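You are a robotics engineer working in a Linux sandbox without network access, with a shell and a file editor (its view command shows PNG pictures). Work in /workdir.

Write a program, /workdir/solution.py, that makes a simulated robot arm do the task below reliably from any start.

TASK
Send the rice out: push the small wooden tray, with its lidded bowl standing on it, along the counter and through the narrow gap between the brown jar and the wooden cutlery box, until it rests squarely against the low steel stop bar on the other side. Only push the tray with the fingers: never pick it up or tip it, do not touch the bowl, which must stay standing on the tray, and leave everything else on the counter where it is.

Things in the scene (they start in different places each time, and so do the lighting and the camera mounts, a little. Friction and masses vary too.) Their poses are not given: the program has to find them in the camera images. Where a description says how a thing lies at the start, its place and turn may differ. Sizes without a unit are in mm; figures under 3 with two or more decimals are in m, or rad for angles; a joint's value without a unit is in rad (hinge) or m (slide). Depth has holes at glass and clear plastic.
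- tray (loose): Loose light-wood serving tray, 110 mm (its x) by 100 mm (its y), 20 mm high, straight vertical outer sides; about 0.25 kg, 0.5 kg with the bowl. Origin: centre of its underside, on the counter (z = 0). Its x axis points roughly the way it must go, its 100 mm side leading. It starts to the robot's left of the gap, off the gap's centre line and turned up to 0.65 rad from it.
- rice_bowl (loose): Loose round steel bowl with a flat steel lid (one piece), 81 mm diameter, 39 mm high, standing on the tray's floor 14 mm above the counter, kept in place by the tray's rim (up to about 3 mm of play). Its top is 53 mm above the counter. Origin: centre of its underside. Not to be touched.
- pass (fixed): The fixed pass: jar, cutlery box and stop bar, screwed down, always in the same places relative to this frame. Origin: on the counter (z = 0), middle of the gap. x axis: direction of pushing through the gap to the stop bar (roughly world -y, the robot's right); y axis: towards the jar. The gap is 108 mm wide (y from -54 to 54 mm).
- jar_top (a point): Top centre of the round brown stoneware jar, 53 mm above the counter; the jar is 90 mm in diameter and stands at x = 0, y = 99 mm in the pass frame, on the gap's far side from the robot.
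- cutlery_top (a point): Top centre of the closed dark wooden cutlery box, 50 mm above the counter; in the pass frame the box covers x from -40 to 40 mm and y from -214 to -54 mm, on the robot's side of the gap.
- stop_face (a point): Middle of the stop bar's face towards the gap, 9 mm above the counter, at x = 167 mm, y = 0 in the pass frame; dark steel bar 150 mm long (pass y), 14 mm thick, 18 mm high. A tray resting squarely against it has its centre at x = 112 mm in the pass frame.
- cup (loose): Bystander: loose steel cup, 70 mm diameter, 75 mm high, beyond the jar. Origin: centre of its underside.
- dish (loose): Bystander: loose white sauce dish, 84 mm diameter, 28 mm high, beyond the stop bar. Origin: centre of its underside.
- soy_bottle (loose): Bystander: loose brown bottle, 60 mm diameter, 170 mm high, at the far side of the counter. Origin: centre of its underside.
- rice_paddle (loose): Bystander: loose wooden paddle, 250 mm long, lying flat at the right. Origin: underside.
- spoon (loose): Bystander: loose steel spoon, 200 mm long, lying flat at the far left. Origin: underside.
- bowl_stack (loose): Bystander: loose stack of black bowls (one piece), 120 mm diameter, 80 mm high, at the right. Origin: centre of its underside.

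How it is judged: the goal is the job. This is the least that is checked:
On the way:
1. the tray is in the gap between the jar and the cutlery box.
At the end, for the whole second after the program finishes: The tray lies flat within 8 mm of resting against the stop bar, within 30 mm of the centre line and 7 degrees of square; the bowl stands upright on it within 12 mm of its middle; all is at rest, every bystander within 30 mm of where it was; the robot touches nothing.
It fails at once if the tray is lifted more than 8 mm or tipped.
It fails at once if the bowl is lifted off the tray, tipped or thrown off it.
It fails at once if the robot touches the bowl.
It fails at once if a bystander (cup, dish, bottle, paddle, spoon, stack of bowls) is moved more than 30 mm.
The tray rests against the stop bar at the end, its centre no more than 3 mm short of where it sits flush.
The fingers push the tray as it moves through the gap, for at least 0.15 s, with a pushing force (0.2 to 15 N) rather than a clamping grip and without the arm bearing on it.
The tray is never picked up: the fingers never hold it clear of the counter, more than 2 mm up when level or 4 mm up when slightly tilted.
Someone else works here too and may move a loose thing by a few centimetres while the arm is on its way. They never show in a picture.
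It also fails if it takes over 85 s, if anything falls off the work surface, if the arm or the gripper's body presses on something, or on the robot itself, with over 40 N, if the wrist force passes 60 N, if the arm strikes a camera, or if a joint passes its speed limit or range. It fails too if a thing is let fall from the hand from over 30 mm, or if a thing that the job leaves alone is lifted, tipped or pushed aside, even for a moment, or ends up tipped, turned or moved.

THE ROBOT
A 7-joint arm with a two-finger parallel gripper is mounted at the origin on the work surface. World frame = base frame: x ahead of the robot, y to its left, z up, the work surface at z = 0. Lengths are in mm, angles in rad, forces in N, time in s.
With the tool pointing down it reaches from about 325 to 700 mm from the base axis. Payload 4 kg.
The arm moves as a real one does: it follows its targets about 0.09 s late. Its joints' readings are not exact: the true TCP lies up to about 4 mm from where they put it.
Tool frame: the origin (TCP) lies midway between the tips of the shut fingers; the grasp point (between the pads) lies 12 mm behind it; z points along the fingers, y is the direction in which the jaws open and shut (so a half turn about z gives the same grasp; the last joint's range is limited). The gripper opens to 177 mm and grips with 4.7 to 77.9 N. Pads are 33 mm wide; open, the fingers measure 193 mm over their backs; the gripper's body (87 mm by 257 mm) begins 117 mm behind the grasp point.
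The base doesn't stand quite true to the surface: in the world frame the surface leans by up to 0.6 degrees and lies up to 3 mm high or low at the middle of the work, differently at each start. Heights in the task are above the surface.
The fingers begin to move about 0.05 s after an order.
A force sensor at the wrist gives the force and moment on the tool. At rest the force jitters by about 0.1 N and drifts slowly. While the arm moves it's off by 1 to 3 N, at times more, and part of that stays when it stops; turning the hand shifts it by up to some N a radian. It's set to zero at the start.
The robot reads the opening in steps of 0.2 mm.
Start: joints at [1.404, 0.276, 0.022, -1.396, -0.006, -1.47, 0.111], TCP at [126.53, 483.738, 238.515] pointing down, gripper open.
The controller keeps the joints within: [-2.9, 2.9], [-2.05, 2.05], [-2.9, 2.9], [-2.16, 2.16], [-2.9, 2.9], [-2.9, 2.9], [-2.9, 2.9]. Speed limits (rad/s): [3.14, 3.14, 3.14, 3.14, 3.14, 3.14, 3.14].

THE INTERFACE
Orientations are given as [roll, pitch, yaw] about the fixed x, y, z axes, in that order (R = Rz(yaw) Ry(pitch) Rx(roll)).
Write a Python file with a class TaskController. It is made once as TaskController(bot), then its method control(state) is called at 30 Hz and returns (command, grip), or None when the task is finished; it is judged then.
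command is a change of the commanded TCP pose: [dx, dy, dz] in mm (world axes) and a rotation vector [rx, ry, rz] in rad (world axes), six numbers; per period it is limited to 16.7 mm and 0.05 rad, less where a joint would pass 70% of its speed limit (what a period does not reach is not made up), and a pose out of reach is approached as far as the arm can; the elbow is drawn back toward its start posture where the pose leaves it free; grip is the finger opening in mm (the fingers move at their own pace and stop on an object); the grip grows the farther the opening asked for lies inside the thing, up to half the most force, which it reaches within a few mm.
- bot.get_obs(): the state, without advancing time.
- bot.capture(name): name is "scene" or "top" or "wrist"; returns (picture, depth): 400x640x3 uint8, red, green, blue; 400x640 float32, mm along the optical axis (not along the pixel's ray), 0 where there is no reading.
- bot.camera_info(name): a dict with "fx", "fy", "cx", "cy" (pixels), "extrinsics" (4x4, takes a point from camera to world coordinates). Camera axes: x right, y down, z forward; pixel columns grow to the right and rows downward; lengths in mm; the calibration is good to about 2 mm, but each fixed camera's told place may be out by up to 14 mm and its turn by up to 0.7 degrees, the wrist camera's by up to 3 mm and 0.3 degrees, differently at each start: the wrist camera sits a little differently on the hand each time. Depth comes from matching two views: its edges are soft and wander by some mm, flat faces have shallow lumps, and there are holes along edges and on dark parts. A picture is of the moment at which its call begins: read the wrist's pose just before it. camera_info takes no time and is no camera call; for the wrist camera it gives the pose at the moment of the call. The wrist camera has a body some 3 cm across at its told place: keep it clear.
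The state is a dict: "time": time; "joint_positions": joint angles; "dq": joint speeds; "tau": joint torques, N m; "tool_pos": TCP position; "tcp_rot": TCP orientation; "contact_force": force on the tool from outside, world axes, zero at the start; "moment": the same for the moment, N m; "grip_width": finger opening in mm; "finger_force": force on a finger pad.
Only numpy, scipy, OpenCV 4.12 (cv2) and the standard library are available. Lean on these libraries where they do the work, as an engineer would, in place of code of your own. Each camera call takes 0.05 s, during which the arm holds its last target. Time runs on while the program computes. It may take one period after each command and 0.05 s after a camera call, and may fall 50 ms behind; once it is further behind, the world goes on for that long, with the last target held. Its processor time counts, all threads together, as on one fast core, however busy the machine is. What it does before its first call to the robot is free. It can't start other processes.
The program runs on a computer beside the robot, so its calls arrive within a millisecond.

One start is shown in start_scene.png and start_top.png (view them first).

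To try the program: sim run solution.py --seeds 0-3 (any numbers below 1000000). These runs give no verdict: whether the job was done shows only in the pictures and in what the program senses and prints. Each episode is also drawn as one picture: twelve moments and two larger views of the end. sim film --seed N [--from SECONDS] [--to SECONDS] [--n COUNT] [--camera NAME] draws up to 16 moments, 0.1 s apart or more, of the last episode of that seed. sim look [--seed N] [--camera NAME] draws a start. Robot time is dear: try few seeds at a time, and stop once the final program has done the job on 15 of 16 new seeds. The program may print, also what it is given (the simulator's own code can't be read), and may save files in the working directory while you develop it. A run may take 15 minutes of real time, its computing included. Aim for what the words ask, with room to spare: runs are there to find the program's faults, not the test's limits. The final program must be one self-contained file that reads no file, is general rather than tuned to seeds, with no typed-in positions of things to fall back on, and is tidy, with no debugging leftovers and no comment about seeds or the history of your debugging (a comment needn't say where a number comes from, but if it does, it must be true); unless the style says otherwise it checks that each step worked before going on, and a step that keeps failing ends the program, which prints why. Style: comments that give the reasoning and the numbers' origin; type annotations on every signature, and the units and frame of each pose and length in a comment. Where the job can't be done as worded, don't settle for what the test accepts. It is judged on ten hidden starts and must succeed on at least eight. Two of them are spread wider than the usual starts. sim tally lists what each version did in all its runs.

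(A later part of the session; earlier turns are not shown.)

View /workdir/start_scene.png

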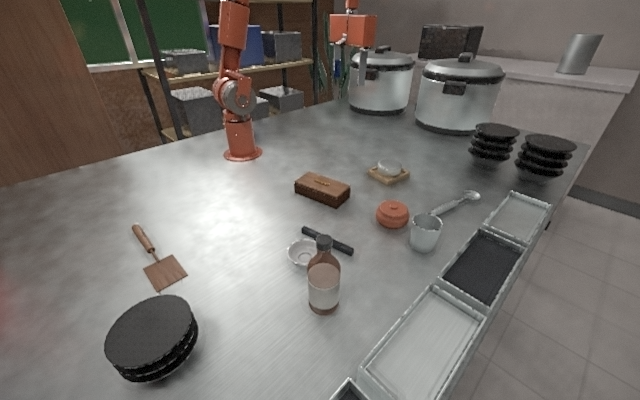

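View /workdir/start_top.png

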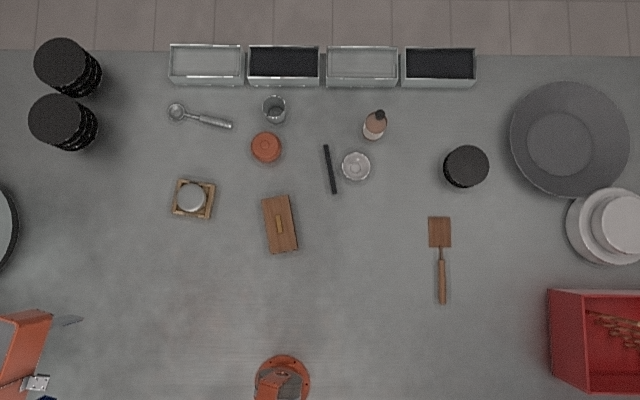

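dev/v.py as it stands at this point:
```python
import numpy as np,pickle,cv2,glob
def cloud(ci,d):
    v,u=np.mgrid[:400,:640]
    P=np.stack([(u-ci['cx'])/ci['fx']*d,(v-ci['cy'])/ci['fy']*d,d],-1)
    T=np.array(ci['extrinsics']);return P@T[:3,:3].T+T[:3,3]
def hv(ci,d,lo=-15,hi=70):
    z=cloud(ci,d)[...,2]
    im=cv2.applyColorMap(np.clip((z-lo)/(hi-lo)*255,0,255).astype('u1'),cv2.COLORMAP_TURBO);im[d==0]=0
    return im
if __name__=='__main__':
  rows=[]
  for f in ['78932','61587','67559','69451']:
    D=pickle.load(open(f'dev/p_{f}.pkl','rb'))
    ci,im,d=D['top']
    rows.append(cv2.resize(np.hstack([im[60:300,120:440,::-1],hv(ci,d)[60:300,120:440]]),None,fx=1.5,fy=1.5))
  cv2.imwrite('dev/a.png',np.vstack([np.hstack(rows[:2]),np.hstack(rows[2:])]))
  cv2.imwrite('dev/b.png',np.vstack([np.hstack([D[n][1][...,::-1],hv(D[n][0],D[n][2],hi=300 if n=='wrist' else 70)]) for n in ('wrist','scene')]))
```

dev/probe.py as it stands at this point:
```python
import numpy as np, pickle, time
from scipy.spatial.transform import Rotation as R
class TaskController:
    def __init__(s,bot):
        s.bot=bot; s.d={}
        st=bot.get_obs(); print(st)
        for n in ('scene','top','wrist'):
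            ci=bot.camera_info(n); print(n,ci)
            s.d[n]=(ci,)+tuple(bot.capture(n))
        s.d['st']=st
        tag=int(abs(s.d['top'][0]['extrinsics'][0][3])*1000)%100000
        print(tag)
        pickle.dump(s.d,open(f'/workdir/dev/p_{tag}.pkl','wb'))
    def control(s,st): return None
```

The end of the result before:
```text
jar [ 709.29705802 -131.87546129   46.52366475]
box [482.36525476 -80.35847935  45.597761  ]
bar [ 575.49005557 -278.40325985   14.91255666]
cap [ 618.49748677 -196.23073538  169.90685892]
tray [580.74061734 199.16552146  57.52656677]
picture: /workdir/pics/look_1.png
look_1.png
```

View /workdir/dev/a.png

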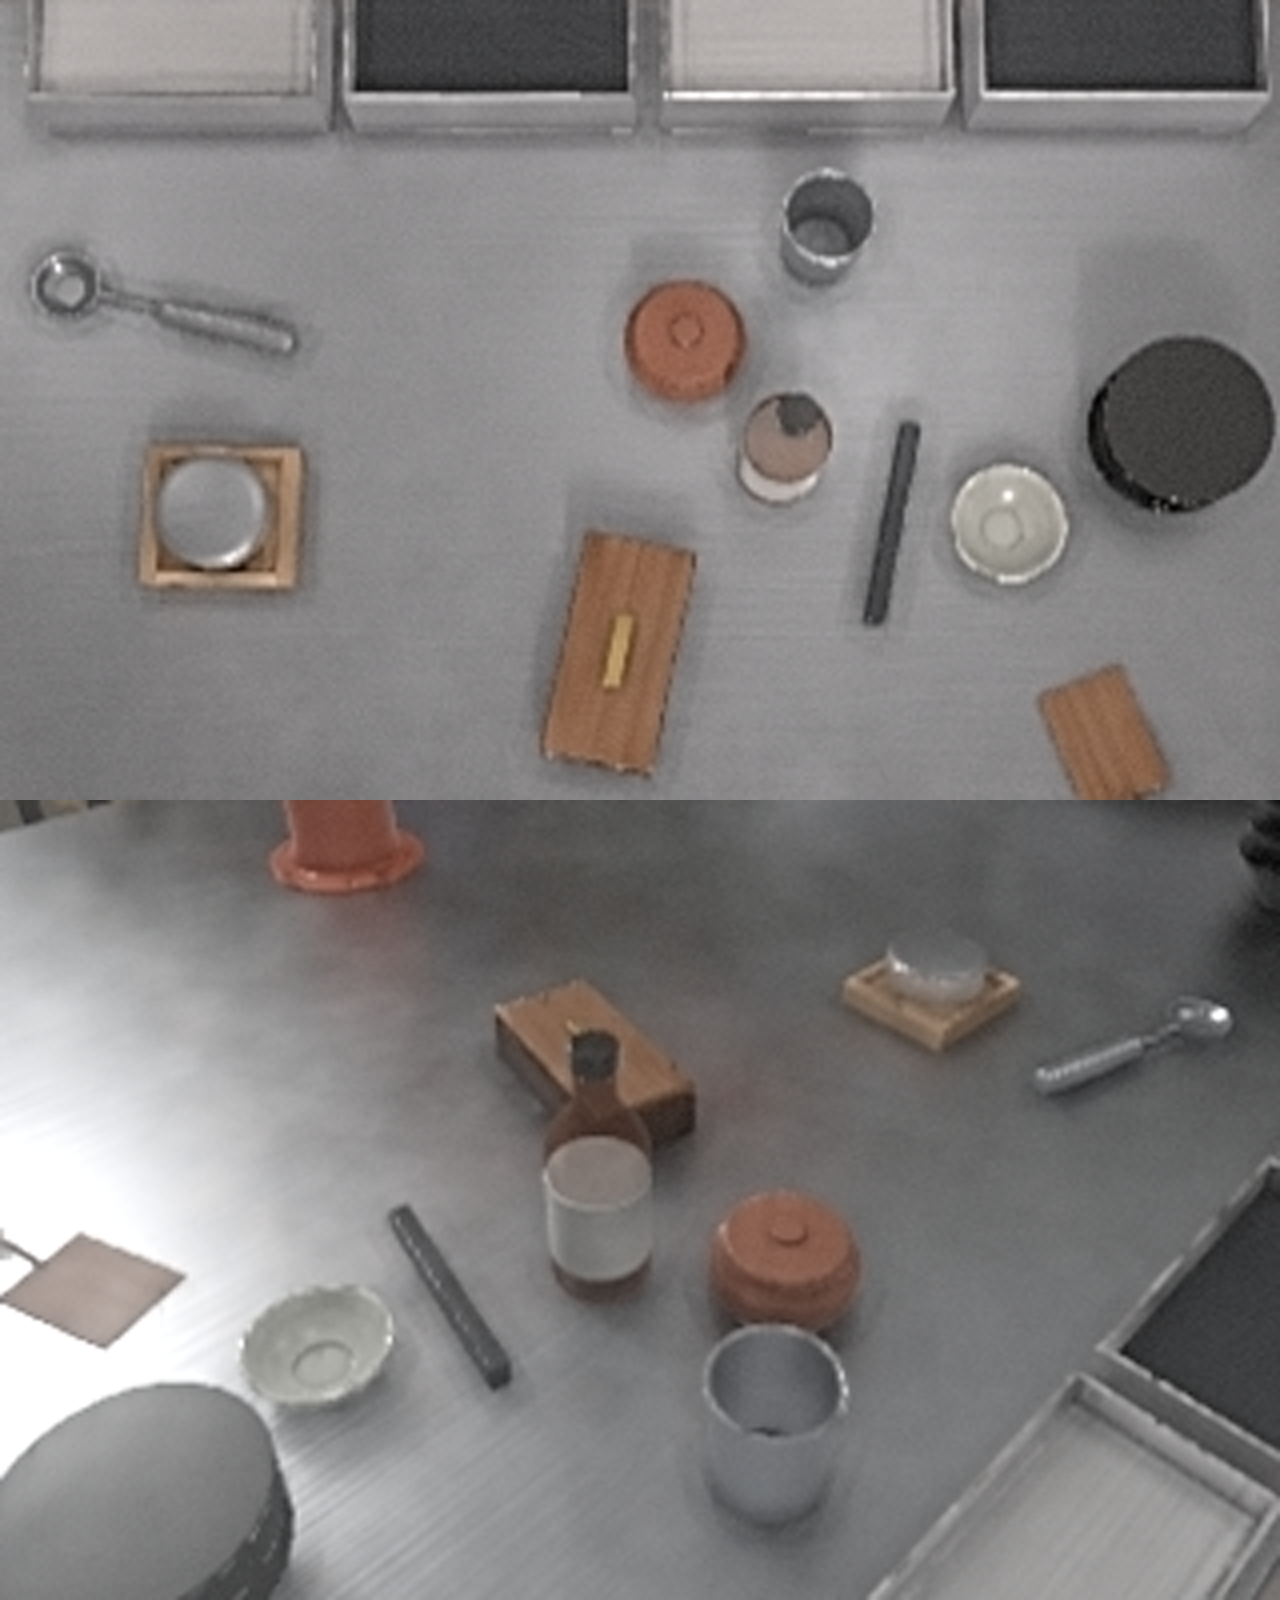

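```bash
cd /workdir; for s in $(seq 4 27); do sim look --seed $s --camera top; done >/dev/null; ls pics; python3 - <<'E'
import cv2,numpy as np
ims=[cv2.imread(f'pics/look_{i}.png') for i in range(2,26)]
print(ims[0].shape)
ims=[i[40:310,110:500] for i in ims]
cv2.imwrite('dev/a.png',np.vstack([np.hstack(ims[r*5:r*5+5]) if r<4 else np.hstack(ims[20:]+[ims[0]*0]) for r in range(5)]))
E
```

View /workdir/dev/a.png

```text
look_1.png
look_10.png
look_11.png
look_12.png
look_13.png
look_14.png
look_15.png
look_16.png
look_17.png
look_18.png
look_19.png
look_2.png
look_20.png
look_21.png
look_22.png
look_23.png
look_24.png
look_25.png
look_3.png
look_4.png
look_5.png
look_6.png
look_7.png
look_8.png
look_9.png
(400, 640, 3)
```

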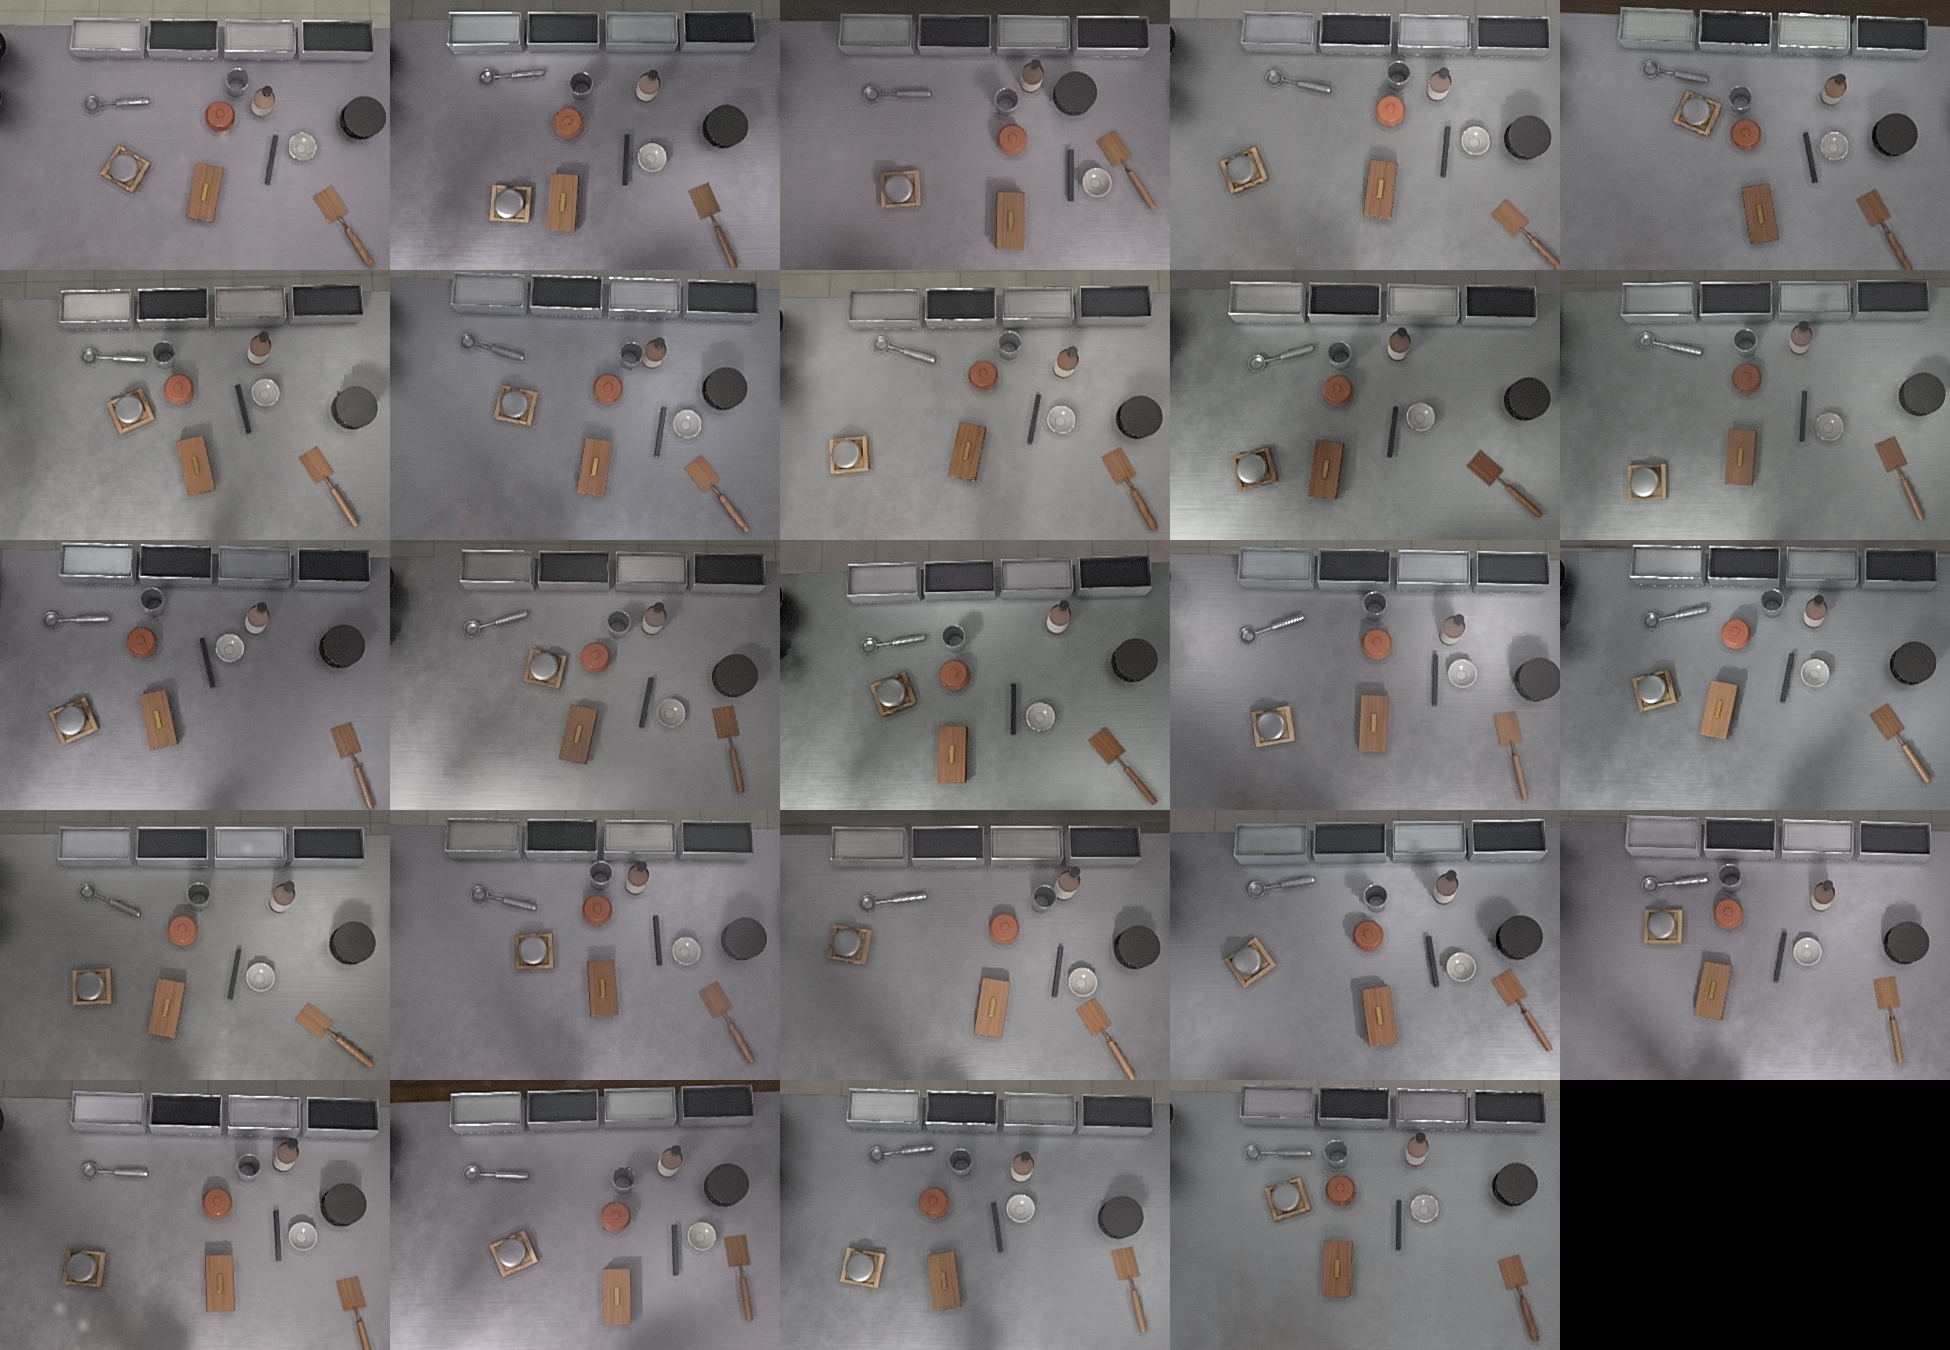

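```bash
cd /workdir; cat > dev/probe2.py <<'E'
import numpy as np, pickle, time
from scipy.spatial.transform import Rotation as R
class TaskController:
    def __init__(s,bot):
        s.bot=bot; s.shots=[]; s.log=[]
        st=bot.get_obs(); s.p=st['tool_pos'].copy(); s.R=R.from_euler('xyz',st['tcp_rot']); s.g=70
        s.gen=s.run()
    def shot(s,n='wrist'):
        st=s.bot.get_obs(); ci=s.bot.camera_info(n); s.shots.append((n,st,ci)+tuple(s.bot.capture(n)))
    def go(s,p,yaw,v=250,wait=10):
        p0=s.p.copy();R0=s.R;R1=R.from_euler('xyz',[np.pi,0,yaw]);rv=(R1*R0.inv()).as_rotvec()
        n=int(30*1.5*max(np.linalg.norm(p-p0)/v,np.linalg.norm(rv)/1.3))+1
        for i in range(1,n+1):
            t=i/n;t=t*t*(3-2*t);q=p0+(p-p0)*t;Rn=R.from_rotvec(rv*t)*R0
            c=np.r_[q-s.p,(Rn*s.R.inv()).as_rotvec()];s.p=q;s.R=Rn
            yield c,s.g
        for i in range(wait): yield np.zeros(6),s.g
        st=s.bot.get_obs();print(st['time'],p,st['tool_pos'].round(1),st['tcp_rot'].round(3),st['joint_positions'].round(2),st['contact_force'].round(1))
    def run(s):
        s.shot('top')
        A=np.array
        yield from s.go(A([500,250,200.]),0.); s.shot()
        yield from s.go(A([540,0,200.]),-1.4); s.shot()
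        yield from s.go(A([560,-20,110.]),-1.4); s.shot(); s.shot('scene')
        yield from s.go(A([500,300,110.]),-1.4); s.shot()
        yield from s.go(A([500,310,30.]),-1.4); s.shot(); s.shot('scene')
        yield from s.go(A([500,310,90.]),-1.4,wait=0)
        yield from s.go(A([620,250,90.]),0.); s.shot()
        yield from s.go(A([730,250,90.]),0.,v=120); s.shot('scene')
        pickle.dump((s.shots,s.log),open('/workdir/dev/q.pkl','wb'))
    def control(s,st):
        s.log.append((st,s.p.copy()))
        return next(s.gen,None)
E
python3 - <<'E'
import sys;sys.path.insert(0,'dev')
from v import *
D=pickle.load(open('dev/p_61587.pkl','rb'));ci,im,d=D['top'];P=cloud(ci,d)
for n,(u,v) in dict(jar=(267,137),box=(305,250),tray=(175,222)).items():
    print(n,P[int(v/1.5+60),int(u/1.5+120)])
E
```

```text
jar [676.98970761 -11.84763624  39.51333263]
box [456.68533728 -80.17566767  35.44677508]
tray [511.74520362 165.85684582  49.9545928 ]
```

```bash
cd /workdir; sed -i 's/A(\[500,300,110.\])/A([505,240,110.])/; s/A(\[500,310,30.\])/A([505,262,15.])/; s/A(\[500,310,90.\])/A([505,262,90.])/; s/A(\[620,250,90.\]),0\.)/A([590,170,90.]),0.)/; s/A(\[730,250,90.\])/A([770,170,90.])/' dev/probe2.py; sim run dev/probe2.py --seeds 1; cat > dev/v3.py <<'E'
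from v import *
S,L=pickle.load(open('dev/q.pkl','rb'))
W=[s for s in S if s[0]=='wrist']
cv2.imwrite('dev/a.png',np.vstack([np.hstack([w[3][...,::-1] for w in W[i:i+3]]) for i in (0,3)]+[np.hstack([hv(w[2],w[4]) for w in W[i:i+3]]) for i in (0,3)]))
E
python3 dev/v3.py
```

View /workdir/dev/a.png

```text
seed 1: ran (15.6 s)
  peaks (forces smoothed over 0.04 s; joint_speed as a share of its limit): {'wrist_N': 2.13, 'joint_speed': 0.5}
  printed:
    3.0833 [500. 250. 200.] [504.  250.4 201.5] [ 3.139e+00 -3.000e-03 -3.000e-03] [ 0.67  0.47 -0.18 -1.24  0.08 -1.44  0.5 ] [-2.3  0.4  0.1]
    5.1 [540.   0. 200.] [543.6  -1.1 201.9] [ 3.136e+00 -3.000e-03 -1.404e+00] [ 0.28  0.46 -0.3  -1.27  0.13 -1.43  1.4 ] [-2.8  3.   0.2]
    6.05 [560. -20. 110.] [563.4 -21.7 111.4] [ 3.138e+00 -3.000e-03 -1.404e+00] [ 0.18  0.53 -0.2  -1.39  0.1  -1.23  1.38] [-3.   2.6  0.3]
    8.0833 [505. 240. 110.] [508.  239.  112.4] [ 3.139e+00 -3.000e-03 -1.403e+00] [ 0.56  0.49 -0.04 -1.43  0.02 -1.22  1.92] [-2.9  2.5  0.3]
    9.0667 [505. 262.  15.] [508.2 260.5  17.1] [ 3.138e+00 -3.000e-03 -1.404e+00] [ 0.58  0.6  -0.02 -1.53  0.01 -1.02  1.96] [-3.   2.7  0.1]
    9.6333 [505. 262.  90.] [507.1 260.2  83. ] [ 3.136 -0.004 -1.403] [ 0.57  0.53 -0.   -1.45  0.   -1.17  1.97] [-3.5  2.5  1.6]
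    11.6 [590. 170.  90.] [593.  170.   92.8] [ 3.139e+00 -4.000e-03  1.000e-03] [ 0.23  0.58  0.23 -1.34 -0.14 -1.24  0.46] [-2.7  0.3 -0.1]
    14.25 [770. 170.  90.] [773.1 165.8  89.7] [ 3.138e+00  1.000e-03 -8.000e-03] [ 0.21  1.15  0.62 -0.21 -0.58 -1.83  0.34] [-2.4 -0.   0.5]
seed 1 drawn, picture: /workdir/pics/film_5_1.png
1 run
```

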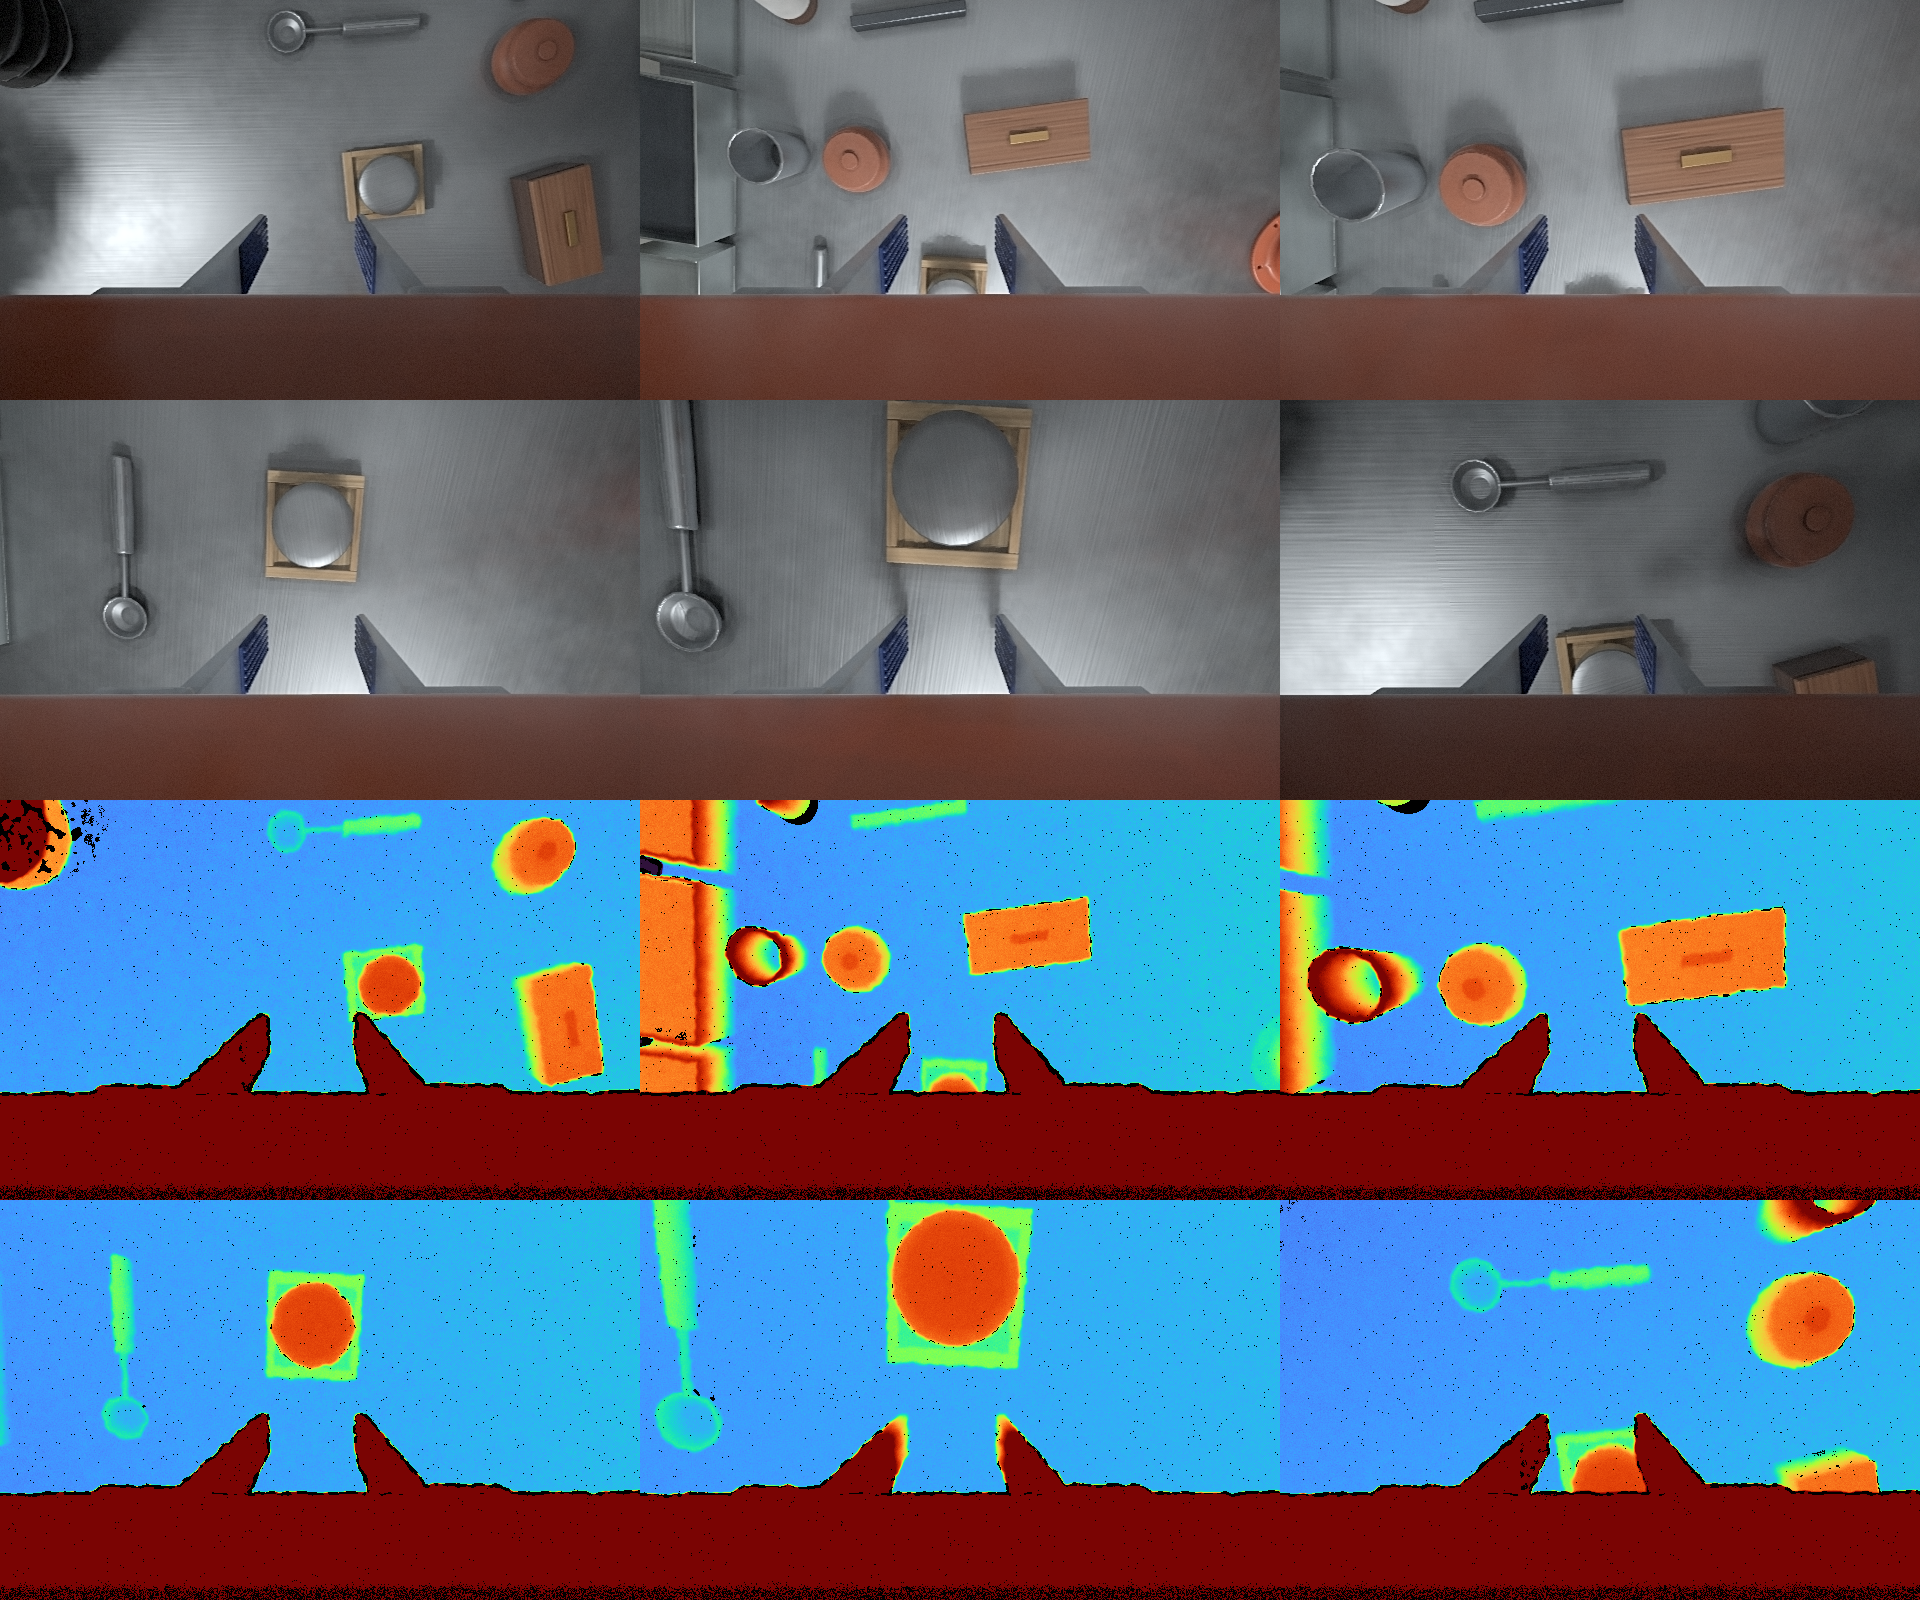

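```bash
cd /workdir; cat > dev/v4.py <<'E'
from v import *
from scipy.spatial.transform import Rotation as R
from scipy.optimize import least_squares
np.set_printoptions(precision=2,suppress=True,linewidth=150)
S,L=pickle.load(open('dev/q.pkl','rb'))
W=[s for s in S if s[0]=='wrist']
for w in W[3:5]:
    st=w[1];Rt=R.from_euler('xyz',st['tcp_rot']).as_matrix()
    P=(cloud(w[2],w[4])[w[4]>0]-st['tool_pos'])@Rt
    print('cam',(w[2]['extrinsics'][:3,3]-st['tool_pos'])@Rt,st['grip_width'])
    for z in range(5,-150,-10):
        for sg in (1,-1):
            q=P[(abs(P[:,2]-z)<3)&(abs(P[:,0])<40)&(P[:,1]*sg>20)&(P[:,1]*sg<80)]
            if len(q)>5: print(z,len(q),np.percentile(q[:,0],[3,50,90,97]),np.percentile(q[:,1],[3,50,97]),end=' | ')
        print()
Q=np.array([l[0]['joint_positions'] for l in L]);T=np.array([l[0]['tool_pos'] for l in L])
def fk(q,p):
    M=np.eye(3);x=np.zeros(3)
    for a,ax,d in zip(q,'zyzyzyz',[p[0],0,p[1],0,p[2],0,p[3]]):
        pass
    sg=[1,1,1,-1,1,-1,1];d=[p[0],0,p[1],0,p[2],0,p[3]]
    for a,ax,s,dd in zip(q,'zyzyzyz',sg,d):
        M=M@R.from_euler(ax,a*s).as_matrix();x=x+M[:,2]*dd
    return x
r=least_squares(lambda p:np.concatenate([fk(q,p)-t for q,t in zip(Q[::10],T[::10])]),[340,400,400,400]);print(r.x,abs(r.fun).max())
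for l in L[::12]: print(l[0]['time'],l[0]['tool_pos']-l[1],l[0]['contact_force'])
sc=[s for s in S if s[0]=='scene']
cv2.imwrite('dev/a.png',np.hstack([cv2.resize(s[3][0:260,260:500,::-1],None,fx=3,fy=3,interpolation=cv2.INTER_CUBIC) for s in sc]))
cv2.imwrite('dev/b.png',cv2.resize(W[4][3][0:300,170:470,::-1],None,fx=4,fy=4,interpolation=cv2.INTER_CUBIC))
E
python3 dev/v4.py
```

View /workdir/dev/a.png

View /workdir/dev/b.png

```text
cam [  67.51    5.16 -224.65] 70.028

-5 25 [-19.12   3.27  13.07  14.02] [35.07 35.88 47.19] | -5 23 [-28.52   1.45  12.76  13.15] [-47.36 -37.37 -36.06] | 
-15 42 [-12.51  12.11  14.84  15.04] [34.58 35.36 42.8 ] | -15 60 [-23.04   4.69  13.9   14.14] [-45.24 -36.4  -35.34] | 
-25 65 [-14.11   7.67  15.05  15.28] [33.92 35.13 49.59] | -25 87 [-17.32   3.39  14.12  14.82] [-46.78 -36.05 -35.17] | 
-35 76 [-18.51   8.    14.6   14.82] [33.75 34.89 48.42] | -35 109 [-16.92   6.74  15.23  15.81] [-47.97 -36.21 -35.39] | 
-45 96 [-17.89   9.16  14.97  15.21] [33.81 34.75 44.92] | -45 124 [-14.85   5.46  14.66  15.17] [-55.35 -36.53 -35.21] | 
-55 96 [-16.74   7.94  15.14  15.75] [33.9  34.92 44.79] | -55 127 [-16.72   6.26  14.82  15.15] [-45.26 -36.22 -35.06] | 
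-65 116 [-14.18  10.43  15.31  15.66] [33.69 34.9  45.05] | -65 156 [-14.55   8.58  14.77  14.96] [-46.5  -36.16 -35.31] | 
-75 307 [-10.94   5.43  15.06  15.64] [33.83 35.43 43.7 ] | -75 382 [-11.17   3.1   13.84  14.68] [-42.76 -37.06 -35.54] | 
-85 175 [-7.29  7.37 15.64 15.94] [35.91 36.75 50.45] | -85 224 [-8.64  5.65 15.07 15.3 ] [-47.34 -38.7  -37.37] | 
-95 183 [-2.53 11.5  15.81 15.99] [36.2  36.97 46.48] | -95 208 [-3.17 10.36 15.23 15.48] [-55.3  -39.08 -34.75] | 
-105 186 [ 2.18 13.84 15.81 16.04] [33.33 37.11 45.82] | -105 250 [ 2.38 12.65 15.63 15.99] [-51.12 -39.06 -37.61] | 
-115 200 [ 8.15 14.94 15.75 15.96] [36.15 38.54 57.57] | -115 221 [ 7.61 14.25 15.35 15.62] [-51.57 -39.39 -28.95] | 
-125 163 [12.02 15.33 16.49 16.9 ] [35.1  38.79 70.37] | -125 204 [12.9  14.99 15.97 16.54] [-74.36 -41.1  -37.08] | 
-135 397 [18.38 19.47 20.12 20.51] [34.73 50.18 67.72] | -135 388 [17.59 19.15 19.84 20.02] [-70.28 -54.75 -27.01] | 
-145 241 [22.09 23.69 24.75 25.08] [23.24 48.28 76.2 ] | -145 261 [21.96 23.52 24.46 24.79] [-77.31 -49.36 -23.43] | 
cam [  67.51    5.16 -224.65] 70.028
5 92 [-32.35  -6.06  11.86  13.49] [35.08 39.57 77.96] | 5 81 [-34.69  -2.66  12.37  12.95] [-74.53 -38.42 -36.45] | 
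-5 60 [-24.36   0.19  13.95  14.63] [34.75 35.86 66.45] | -5 63 [-33.05  -1.32  13.22  13.99] [-77.64 -37.11 -35.92] | 
-15 68 [-32.41   6.15  15.31  15.65] [34.03 35.44 56.24] | -15 89 [-28.34   4.2   13.46  14.21] [-69.76 -36.27 -35.55] | 
-25 83 [-27.8    5.52  15.24  15.78] [33.63 35.47 64.88] | -25 104 [-22.45   4.22  14.02  14.73] [-71.73 -36.98 -35.42] | 
-35 94 [-23.02   5.86  15.08  15.53] [33.37 35.14 42.07] | -35 118 [-21.24   3.42  14.3   15.13] [-51.72 -36.5  -35.37] | 
-45 90 [-17.95   4.3   14.85  15.08] [33.76 34.95 40.59] | -45 126 [-15.09   5.32  14.12  14.59] [-55.02 -36.51 -35.65] | 
-55 100 [-13.73   9.12  15.1   15.52] [33.9  35.   43.39] | -55 140 [-14.45   6.67  14.13  14.53] [-49.49 -36.3  -35.5 ] | 
-65 110 [-15.03  10.76  15.3   15.49] [33.45 34.65 42.83] | -65 167 [-13.82   6.59  14.81  15.14] [-53.72 -36.22 -35.36] | 
-75 313 [-11.16   5.    14.74  15.33] [33.89 35.26 41.72] | -75 391 [-11.91   2.64  13.95  14.65] [-43.64 -37.06 -35.43] | 
-85 170 [-8.22  8.12 15.6  15.98] [35.26 36.62 46.13] | -85 223 [-7.98  5.27 15.27 15.59] [-53.63 -38.8  -36.24] | 
-95 183 [-2.92 10.92 15.87 16.19] [36.01 36.79 52.07] | -95 200 [-2.24 10.99 15.38 15.67] [-49.1  -38.93 -38.19] | 
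-105 203 [ 2.7  14.07 15.73 15.96] [36.03 37.21 47.82] | -105 249 [ 2.27 12.63 15.45 15.87] [-52.28 -38.81 -37.76] | 
-115 201 [ 7.27 14.72 15.61 15.83] [31.65 38.43 54.  ] | -115 226 [ 8.26 14.5  15.47 15.67] [-61.71 -40.07 -37.52] | 
-125 160 [12.04 15.22 16.5  17.21] [35.19 38.76 71.48] | -125 193 [12.68 14.92 15.93 16.52] [-72.29 -40.59 -35.32] | 
-135 428 [17.77 19.52 20.18 20.47] [32.41 51.62 70.31] | -135 366 [18.05 19.05 19.71 19.9 ] [-69.34 -54.83 -35.57] | 
-145 240 [22.02 23.75 24.74 25.1 ] [22.54 48.09 77.  ] | -145 240 [21.99 23.6  24.58 24.81] [-76.75 -48.98 -23.87] | 
[7546.64  482.31  364.84 7732.98] 99.3140075033266
0.0 [0. 0. 0.] [0. 0. 0.]
0.45 [-5.23  4.64  2.79] [-0.77  0.41  0.21]
0.85 [-9.93  6.81  3.74] [-1.15 -0.26 -0.17]
1.25 [-12.81   8.38   6.13] [-1.01  0.03  0.35]
1.65 [-14.98   5.78   4.35] [-2.13  0.83 -0.3 ]
2.05 [-11.22   5.04   4.13] [-2.08  0.03  0.08]
2.45 [-3.47 -1.71  3.89] [-1.26 -2.06  0.12]
2.85 [ 3.34 -1.31  2.06] [-2.51  0.2   0.14]
3.3 [1.87 5.   1.99] [-2.81  0.94 -0.19]
3.7 [-0.01 15.22  2.35] [-3.09  0.71 -0.88]
4.1 [-0.14 17.26  3.58] [-3.39  1.8  -0.16]
4.5 [-0.94  7.75  3.36] [-2.94  2.52  0.65]
4.9 [ 1.58 -2.73  2.47] [-2.93  2.72  0.23]
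5.35 [ 0.57  3.96 19.2 ] [-3.43  2.51  2.06]
5.75 [ 2.72 -1.96  7.07] [-2.66  2.18 -1.67]
6.25 [ 3.57 -4.37  1.12] [-3.06  2.45  0.11]
6.65 [  6.64 -18.09   2.29] [-2.89  1.91  0.05]
7.05 [  7.47 -21.11   2.44] [-2.31  2.61 -0.42]
7.45 [  4.32 -13.27   3.54] [-2.83  3.13  0.77]
7.85 [ 2.66 -1.26  2.74] [-2.86  2.54  0.13]
8.3 [ 4.31 -4.23 16.12] [-3.13  3.02  2.49]
8.7 [ 4.14 -5.69 11.7 ] [-2.85  2.68 -1.49]
9.2 [ 2.8  -1.12  0.75] [-2.9   2.57  0.14]
9.6 [  1.81  -1.94 -11.27] [-3.21  3.2   1.51]
10.0 [-2.09  2.52  0.88] [-2.82  3.04 -0.19]
10.4 [-3.61  5.11  3.89] [-2.96  1.7  -0.25]
10.8 [-2.74  4.03  3.97] [-3.48  1.52 -0.27]
11.2 [ 2.05 -4.29  4.03] [-2.61  0.03  0.31]
11.6 [2.98 0.01 2.76] [-2.66  0.27 -0.1 ]
12.05 [-1.83 -1.26  2.35] [-2.39 -0.1   0.05]
12.45 [-5.82 -0.47  2.15] [-2.58  0.37  0.29]
12.85 [-6.81 -0.9   2.07] [-2.36  0.46  0.02]
13.25 [-5.47 -0.77  1.98] [-1.82  1.09  0.26]
13.65 [-0.38 -5.74  2.06] [-1.88 -0.27 -0.3 ]
14.05 [ 1.93 -1.04 -2.86] [-2.5   0.06 -0.13]
```

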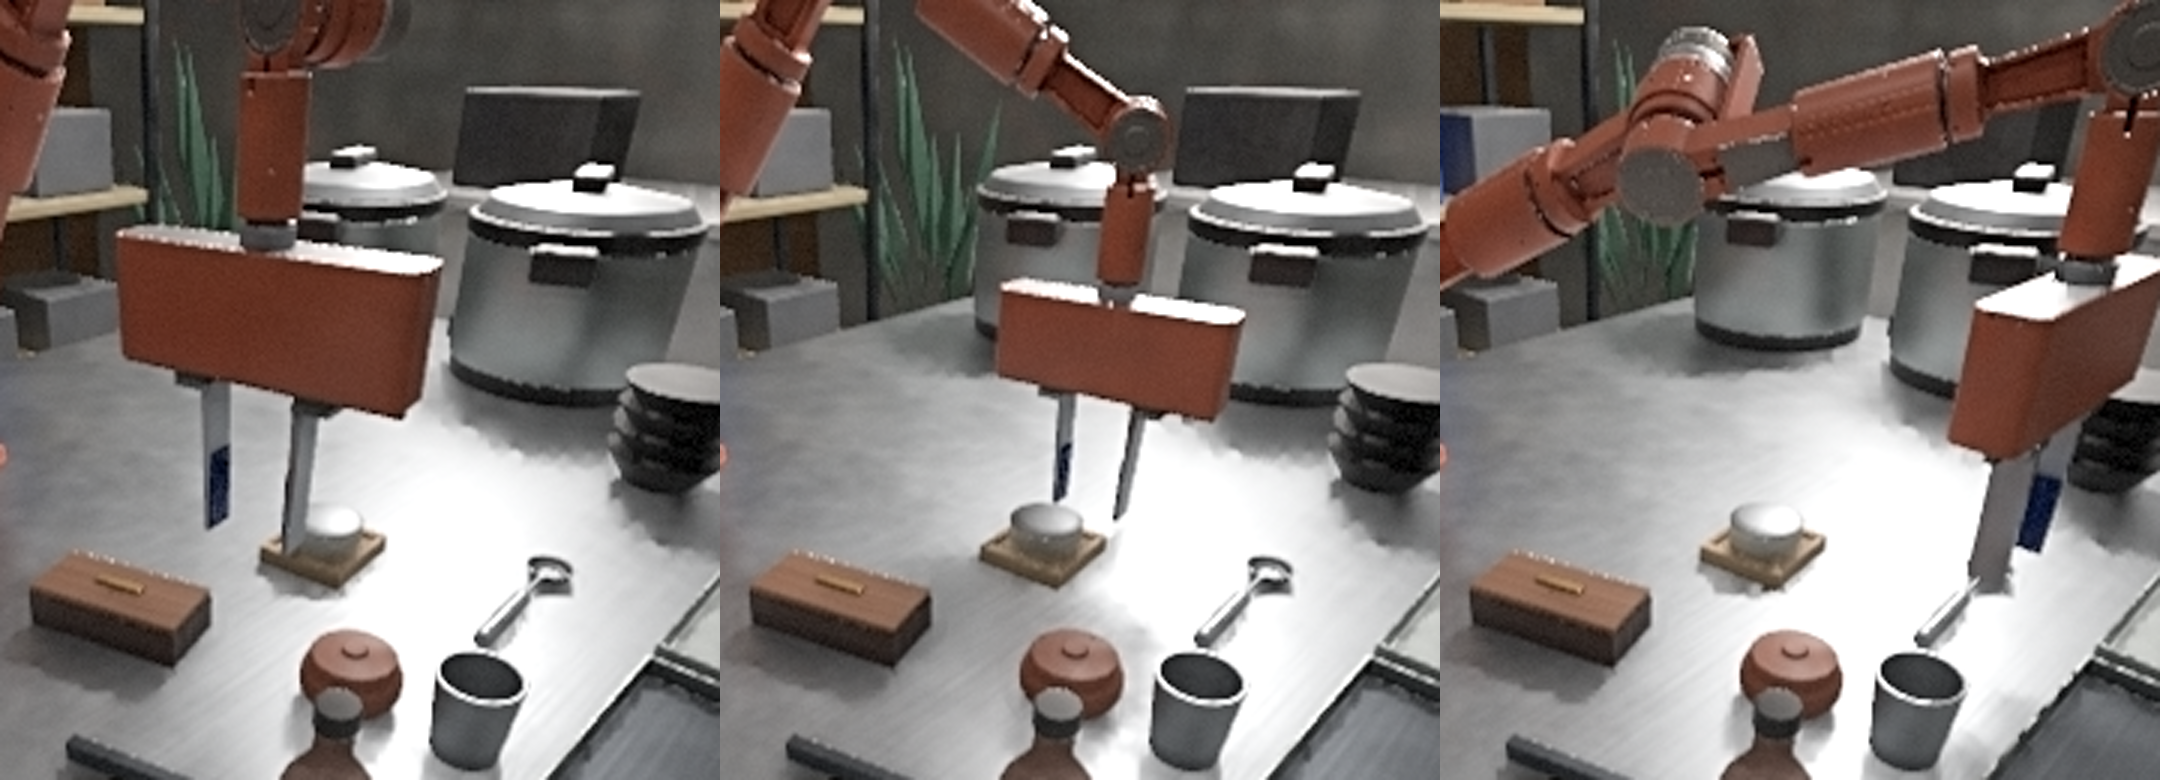

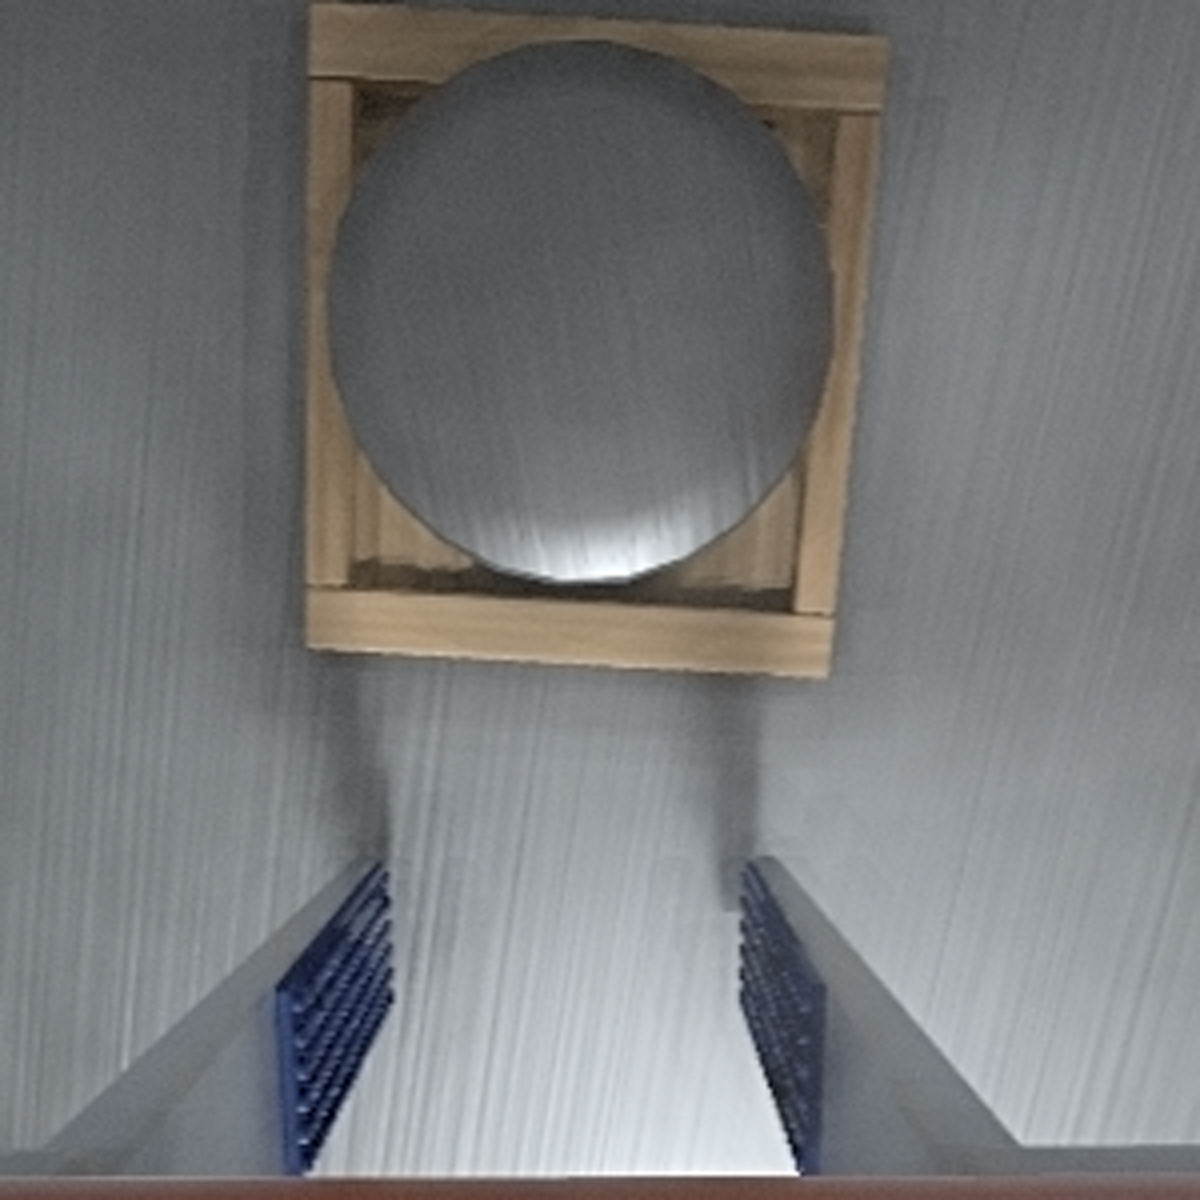

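```bash
cd /workdir; cat > dev/v5.py <<'E'
from v import *
import itertools
from scipy.spatial.transform import Rotation as R
from scipy.optimize import least_squares
np.set_printoptions(precision=2,suppress=True,linewidth=150)
S,L=pickle.load(open('dev/q.pkl','rb'))
Q=np.array([l[0]['joint_positions'] for l in L])[::10];T=np.array([l[0]['tool_pos'] for l in L])[::10]
for s3,s5,s7 in itertools.product((1,-1),repeat=3):
    A=[]
    for q in Q:
        M=np.eye(3);c=[]
        for i,(a,ax,s) in enumerate(zip(q,'zyzyzyz',[1,1,s3,-1,s5,-1,s7])):
            M=M@R.from_euler(ax,a*s).as_matrix()
            if i%2==0:c.append(M[:,2])
            if i in(1,3,5):c.append(M[:,0])
        A.append(np.array(c).T)
    A=np.vstack(A);x=np.linalg.lstsq(A,T.ravel(),rcond=1e-4)[0];print(s3,s5,s7,x,abs(A@x-T.ravel()).max(),R.from_matrix(M).as_euler('xyz'))
E
python3 dev/v5.py; rm dev/p_*; cat > dev/probe.py <<'E'
import numpy as np, pickle, glob
class TaskController:
    def __init__(s,bot):
        d={n:(bot.camera_info(n),)+tuple(bot.capture(n)) for n in ('top',)}
        tag=int(abs(d['top'][0]['extrinsics'][0][3])*1000)%100000
        print(tag)
        pickle.dump(d,open(f'/workdir/dev/p_{tag}.pkl','wb'))
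    def control(s,st): return None
E
sim run dev/probe.py --seeds 0,1,4,5,6,7,8,9,12,15,22,27 | grep -v -e peaks -e printed | paste - -
```

```text
1 1 1 [7495.07  -59.12  479.79  -58.1   338.04  -63.54 7769.77] 83.83444388414955 [-3.14 -0.    3.14]
1 1 -1 [7495.07  -59.12  479.79  -58.1   338.04  -63.54 7769.77] 83.83444388414955 [-3.14 -0.01 -2.48]
1 -1 1 [-272.23  -70.03  482.98  -32.96  373.92  -31.76  -22.22] 56.69604581726125 [ 2.06 -0.15 -2.73]
1 -1 -1 [-272.23  -70.03  482.98  -32.96  373.92  -31.76  -22.22] 56.69604581726125 [ 2.11  0.43 -2.41]
-1 1 1 [-409.51  109.47  502.31    6.51  308.79   78.71 -263.51] 212.77213191196148 [-2.11  0.43  2.84]
-1 1 -1 [-409.51  109.47  502.31    6.51  308.79   78.71 -263.51] 212.77213191196148 [-2.06 -0.15 -3.12]
-1 -1 1 [-8044.83   227.97   722.56  -102.98   530.62   536.51 -7707.29] 145.11537213326588 [ 3.14 -0.01  2.92]
-1 -1 -1 [-8044.83   227.97   722.56  -102.98   530.62   536.51 -7707.29] 145.11537213326588 [ 3.14 -0.   -2.7 ]
seed 0: ran (1.35 s)	    78932
seed 1: ran (1.35 s)	    61587
seed 4: ran (1.35 s)	    61308
seed 5: ran (1.35 s)	    65652
seed 6: ran (1.35 s)	    97885
seed 7: ran (1.35 s)	    40364
seed 8: ran (1.35 s)	    91571
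seed 9: ran (1.35 s)	    79293
seed 12: ran (1.35 s)	    62744
seed 15: ran (1.35 s)	    65048
seed 22: ran (1.35 s)	    59570
seed 27: ran (1.35 s)	    61655
12 run
```

```bash
cd /workdir; cat > dev/v5.py <<'E'
from v import *
from scipy.spatial.transform import Rotation as R
np.set_printoptions(precision=2,suppress=True,linewidth=150)
S,L=pickle.load(open('dev/q.pkl','rb'))
Q=np.array([l[0]['joint_positions'] for l in L])[::3];T=np.array([l[0]['tool_pos'] for l in L])[::3]
def row(q):
    M=np.eye(3);c=[]
    for i,(a,ax,s) in enumerate(zip(q,'zyzyzyz',[1,1,1,-1,1,-1,1])):
        M=M@R.from_euler(ax,a*s).as_matrix()
        if i in(0,2,4):c+= [M[:,0],M[:,1],M[:,2]]
    return np.array(c).T
A=np.vstack([row(q) for q in Q]);x=np.linalg.lstsq(A,T.ravel(),rcond=1e-4)[0];print(x,abs(A@x-T.ravel()).max())
for q4 in [-2.16,-2.1,-2.0,-1.9,-1,-.6,-.4,-.2,0]:
    from scipy.optimize import brentq
    f=lambda q2:row([0,q2,0,q4,0,0,0])@x
    q2=brentq(lambda a:f(a)[2]-8,0,2);print(q4,q2,f(q2),np.hypot(*f(q2)[:2]))
E
python3 dev/v5.py
```

```text
[   0.48   68.39 -150.17    0.79  -65.45  447.42    3.51  -56.84  375.22] 3.6272448320448802
-2.16 0.2321133557307555 [357.22 -53.9    8.  ] 361.26638402475044
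-2.1 0.2737501733648318 [380.29 -53.9    8.  ] 384.09516366851614
-2.0 0.33966904240321577 [417.52 -53.9    8.  ] 420.98625511814805
-1.9 0.4022210603399172 [453.26 -53.9    8.  ] 456.45104068747065
-1 0.8924832979988914 [704.21 -53.9    8.  ] 706.2696033465226
-0.6 1.0899327702633663 [769.66 -53.9    8.  ] 771.5485593313102
-0.4 1.1857877424853955 [790.56 -53.9    8.  ] 792.3975537209524
-0.2 1.2798529864128316 [803.3 -53.9   8. ] 805.1106085442715
0 1.372096413358941 [807.77 -53.9    8.  ] 809.5711929190088
```

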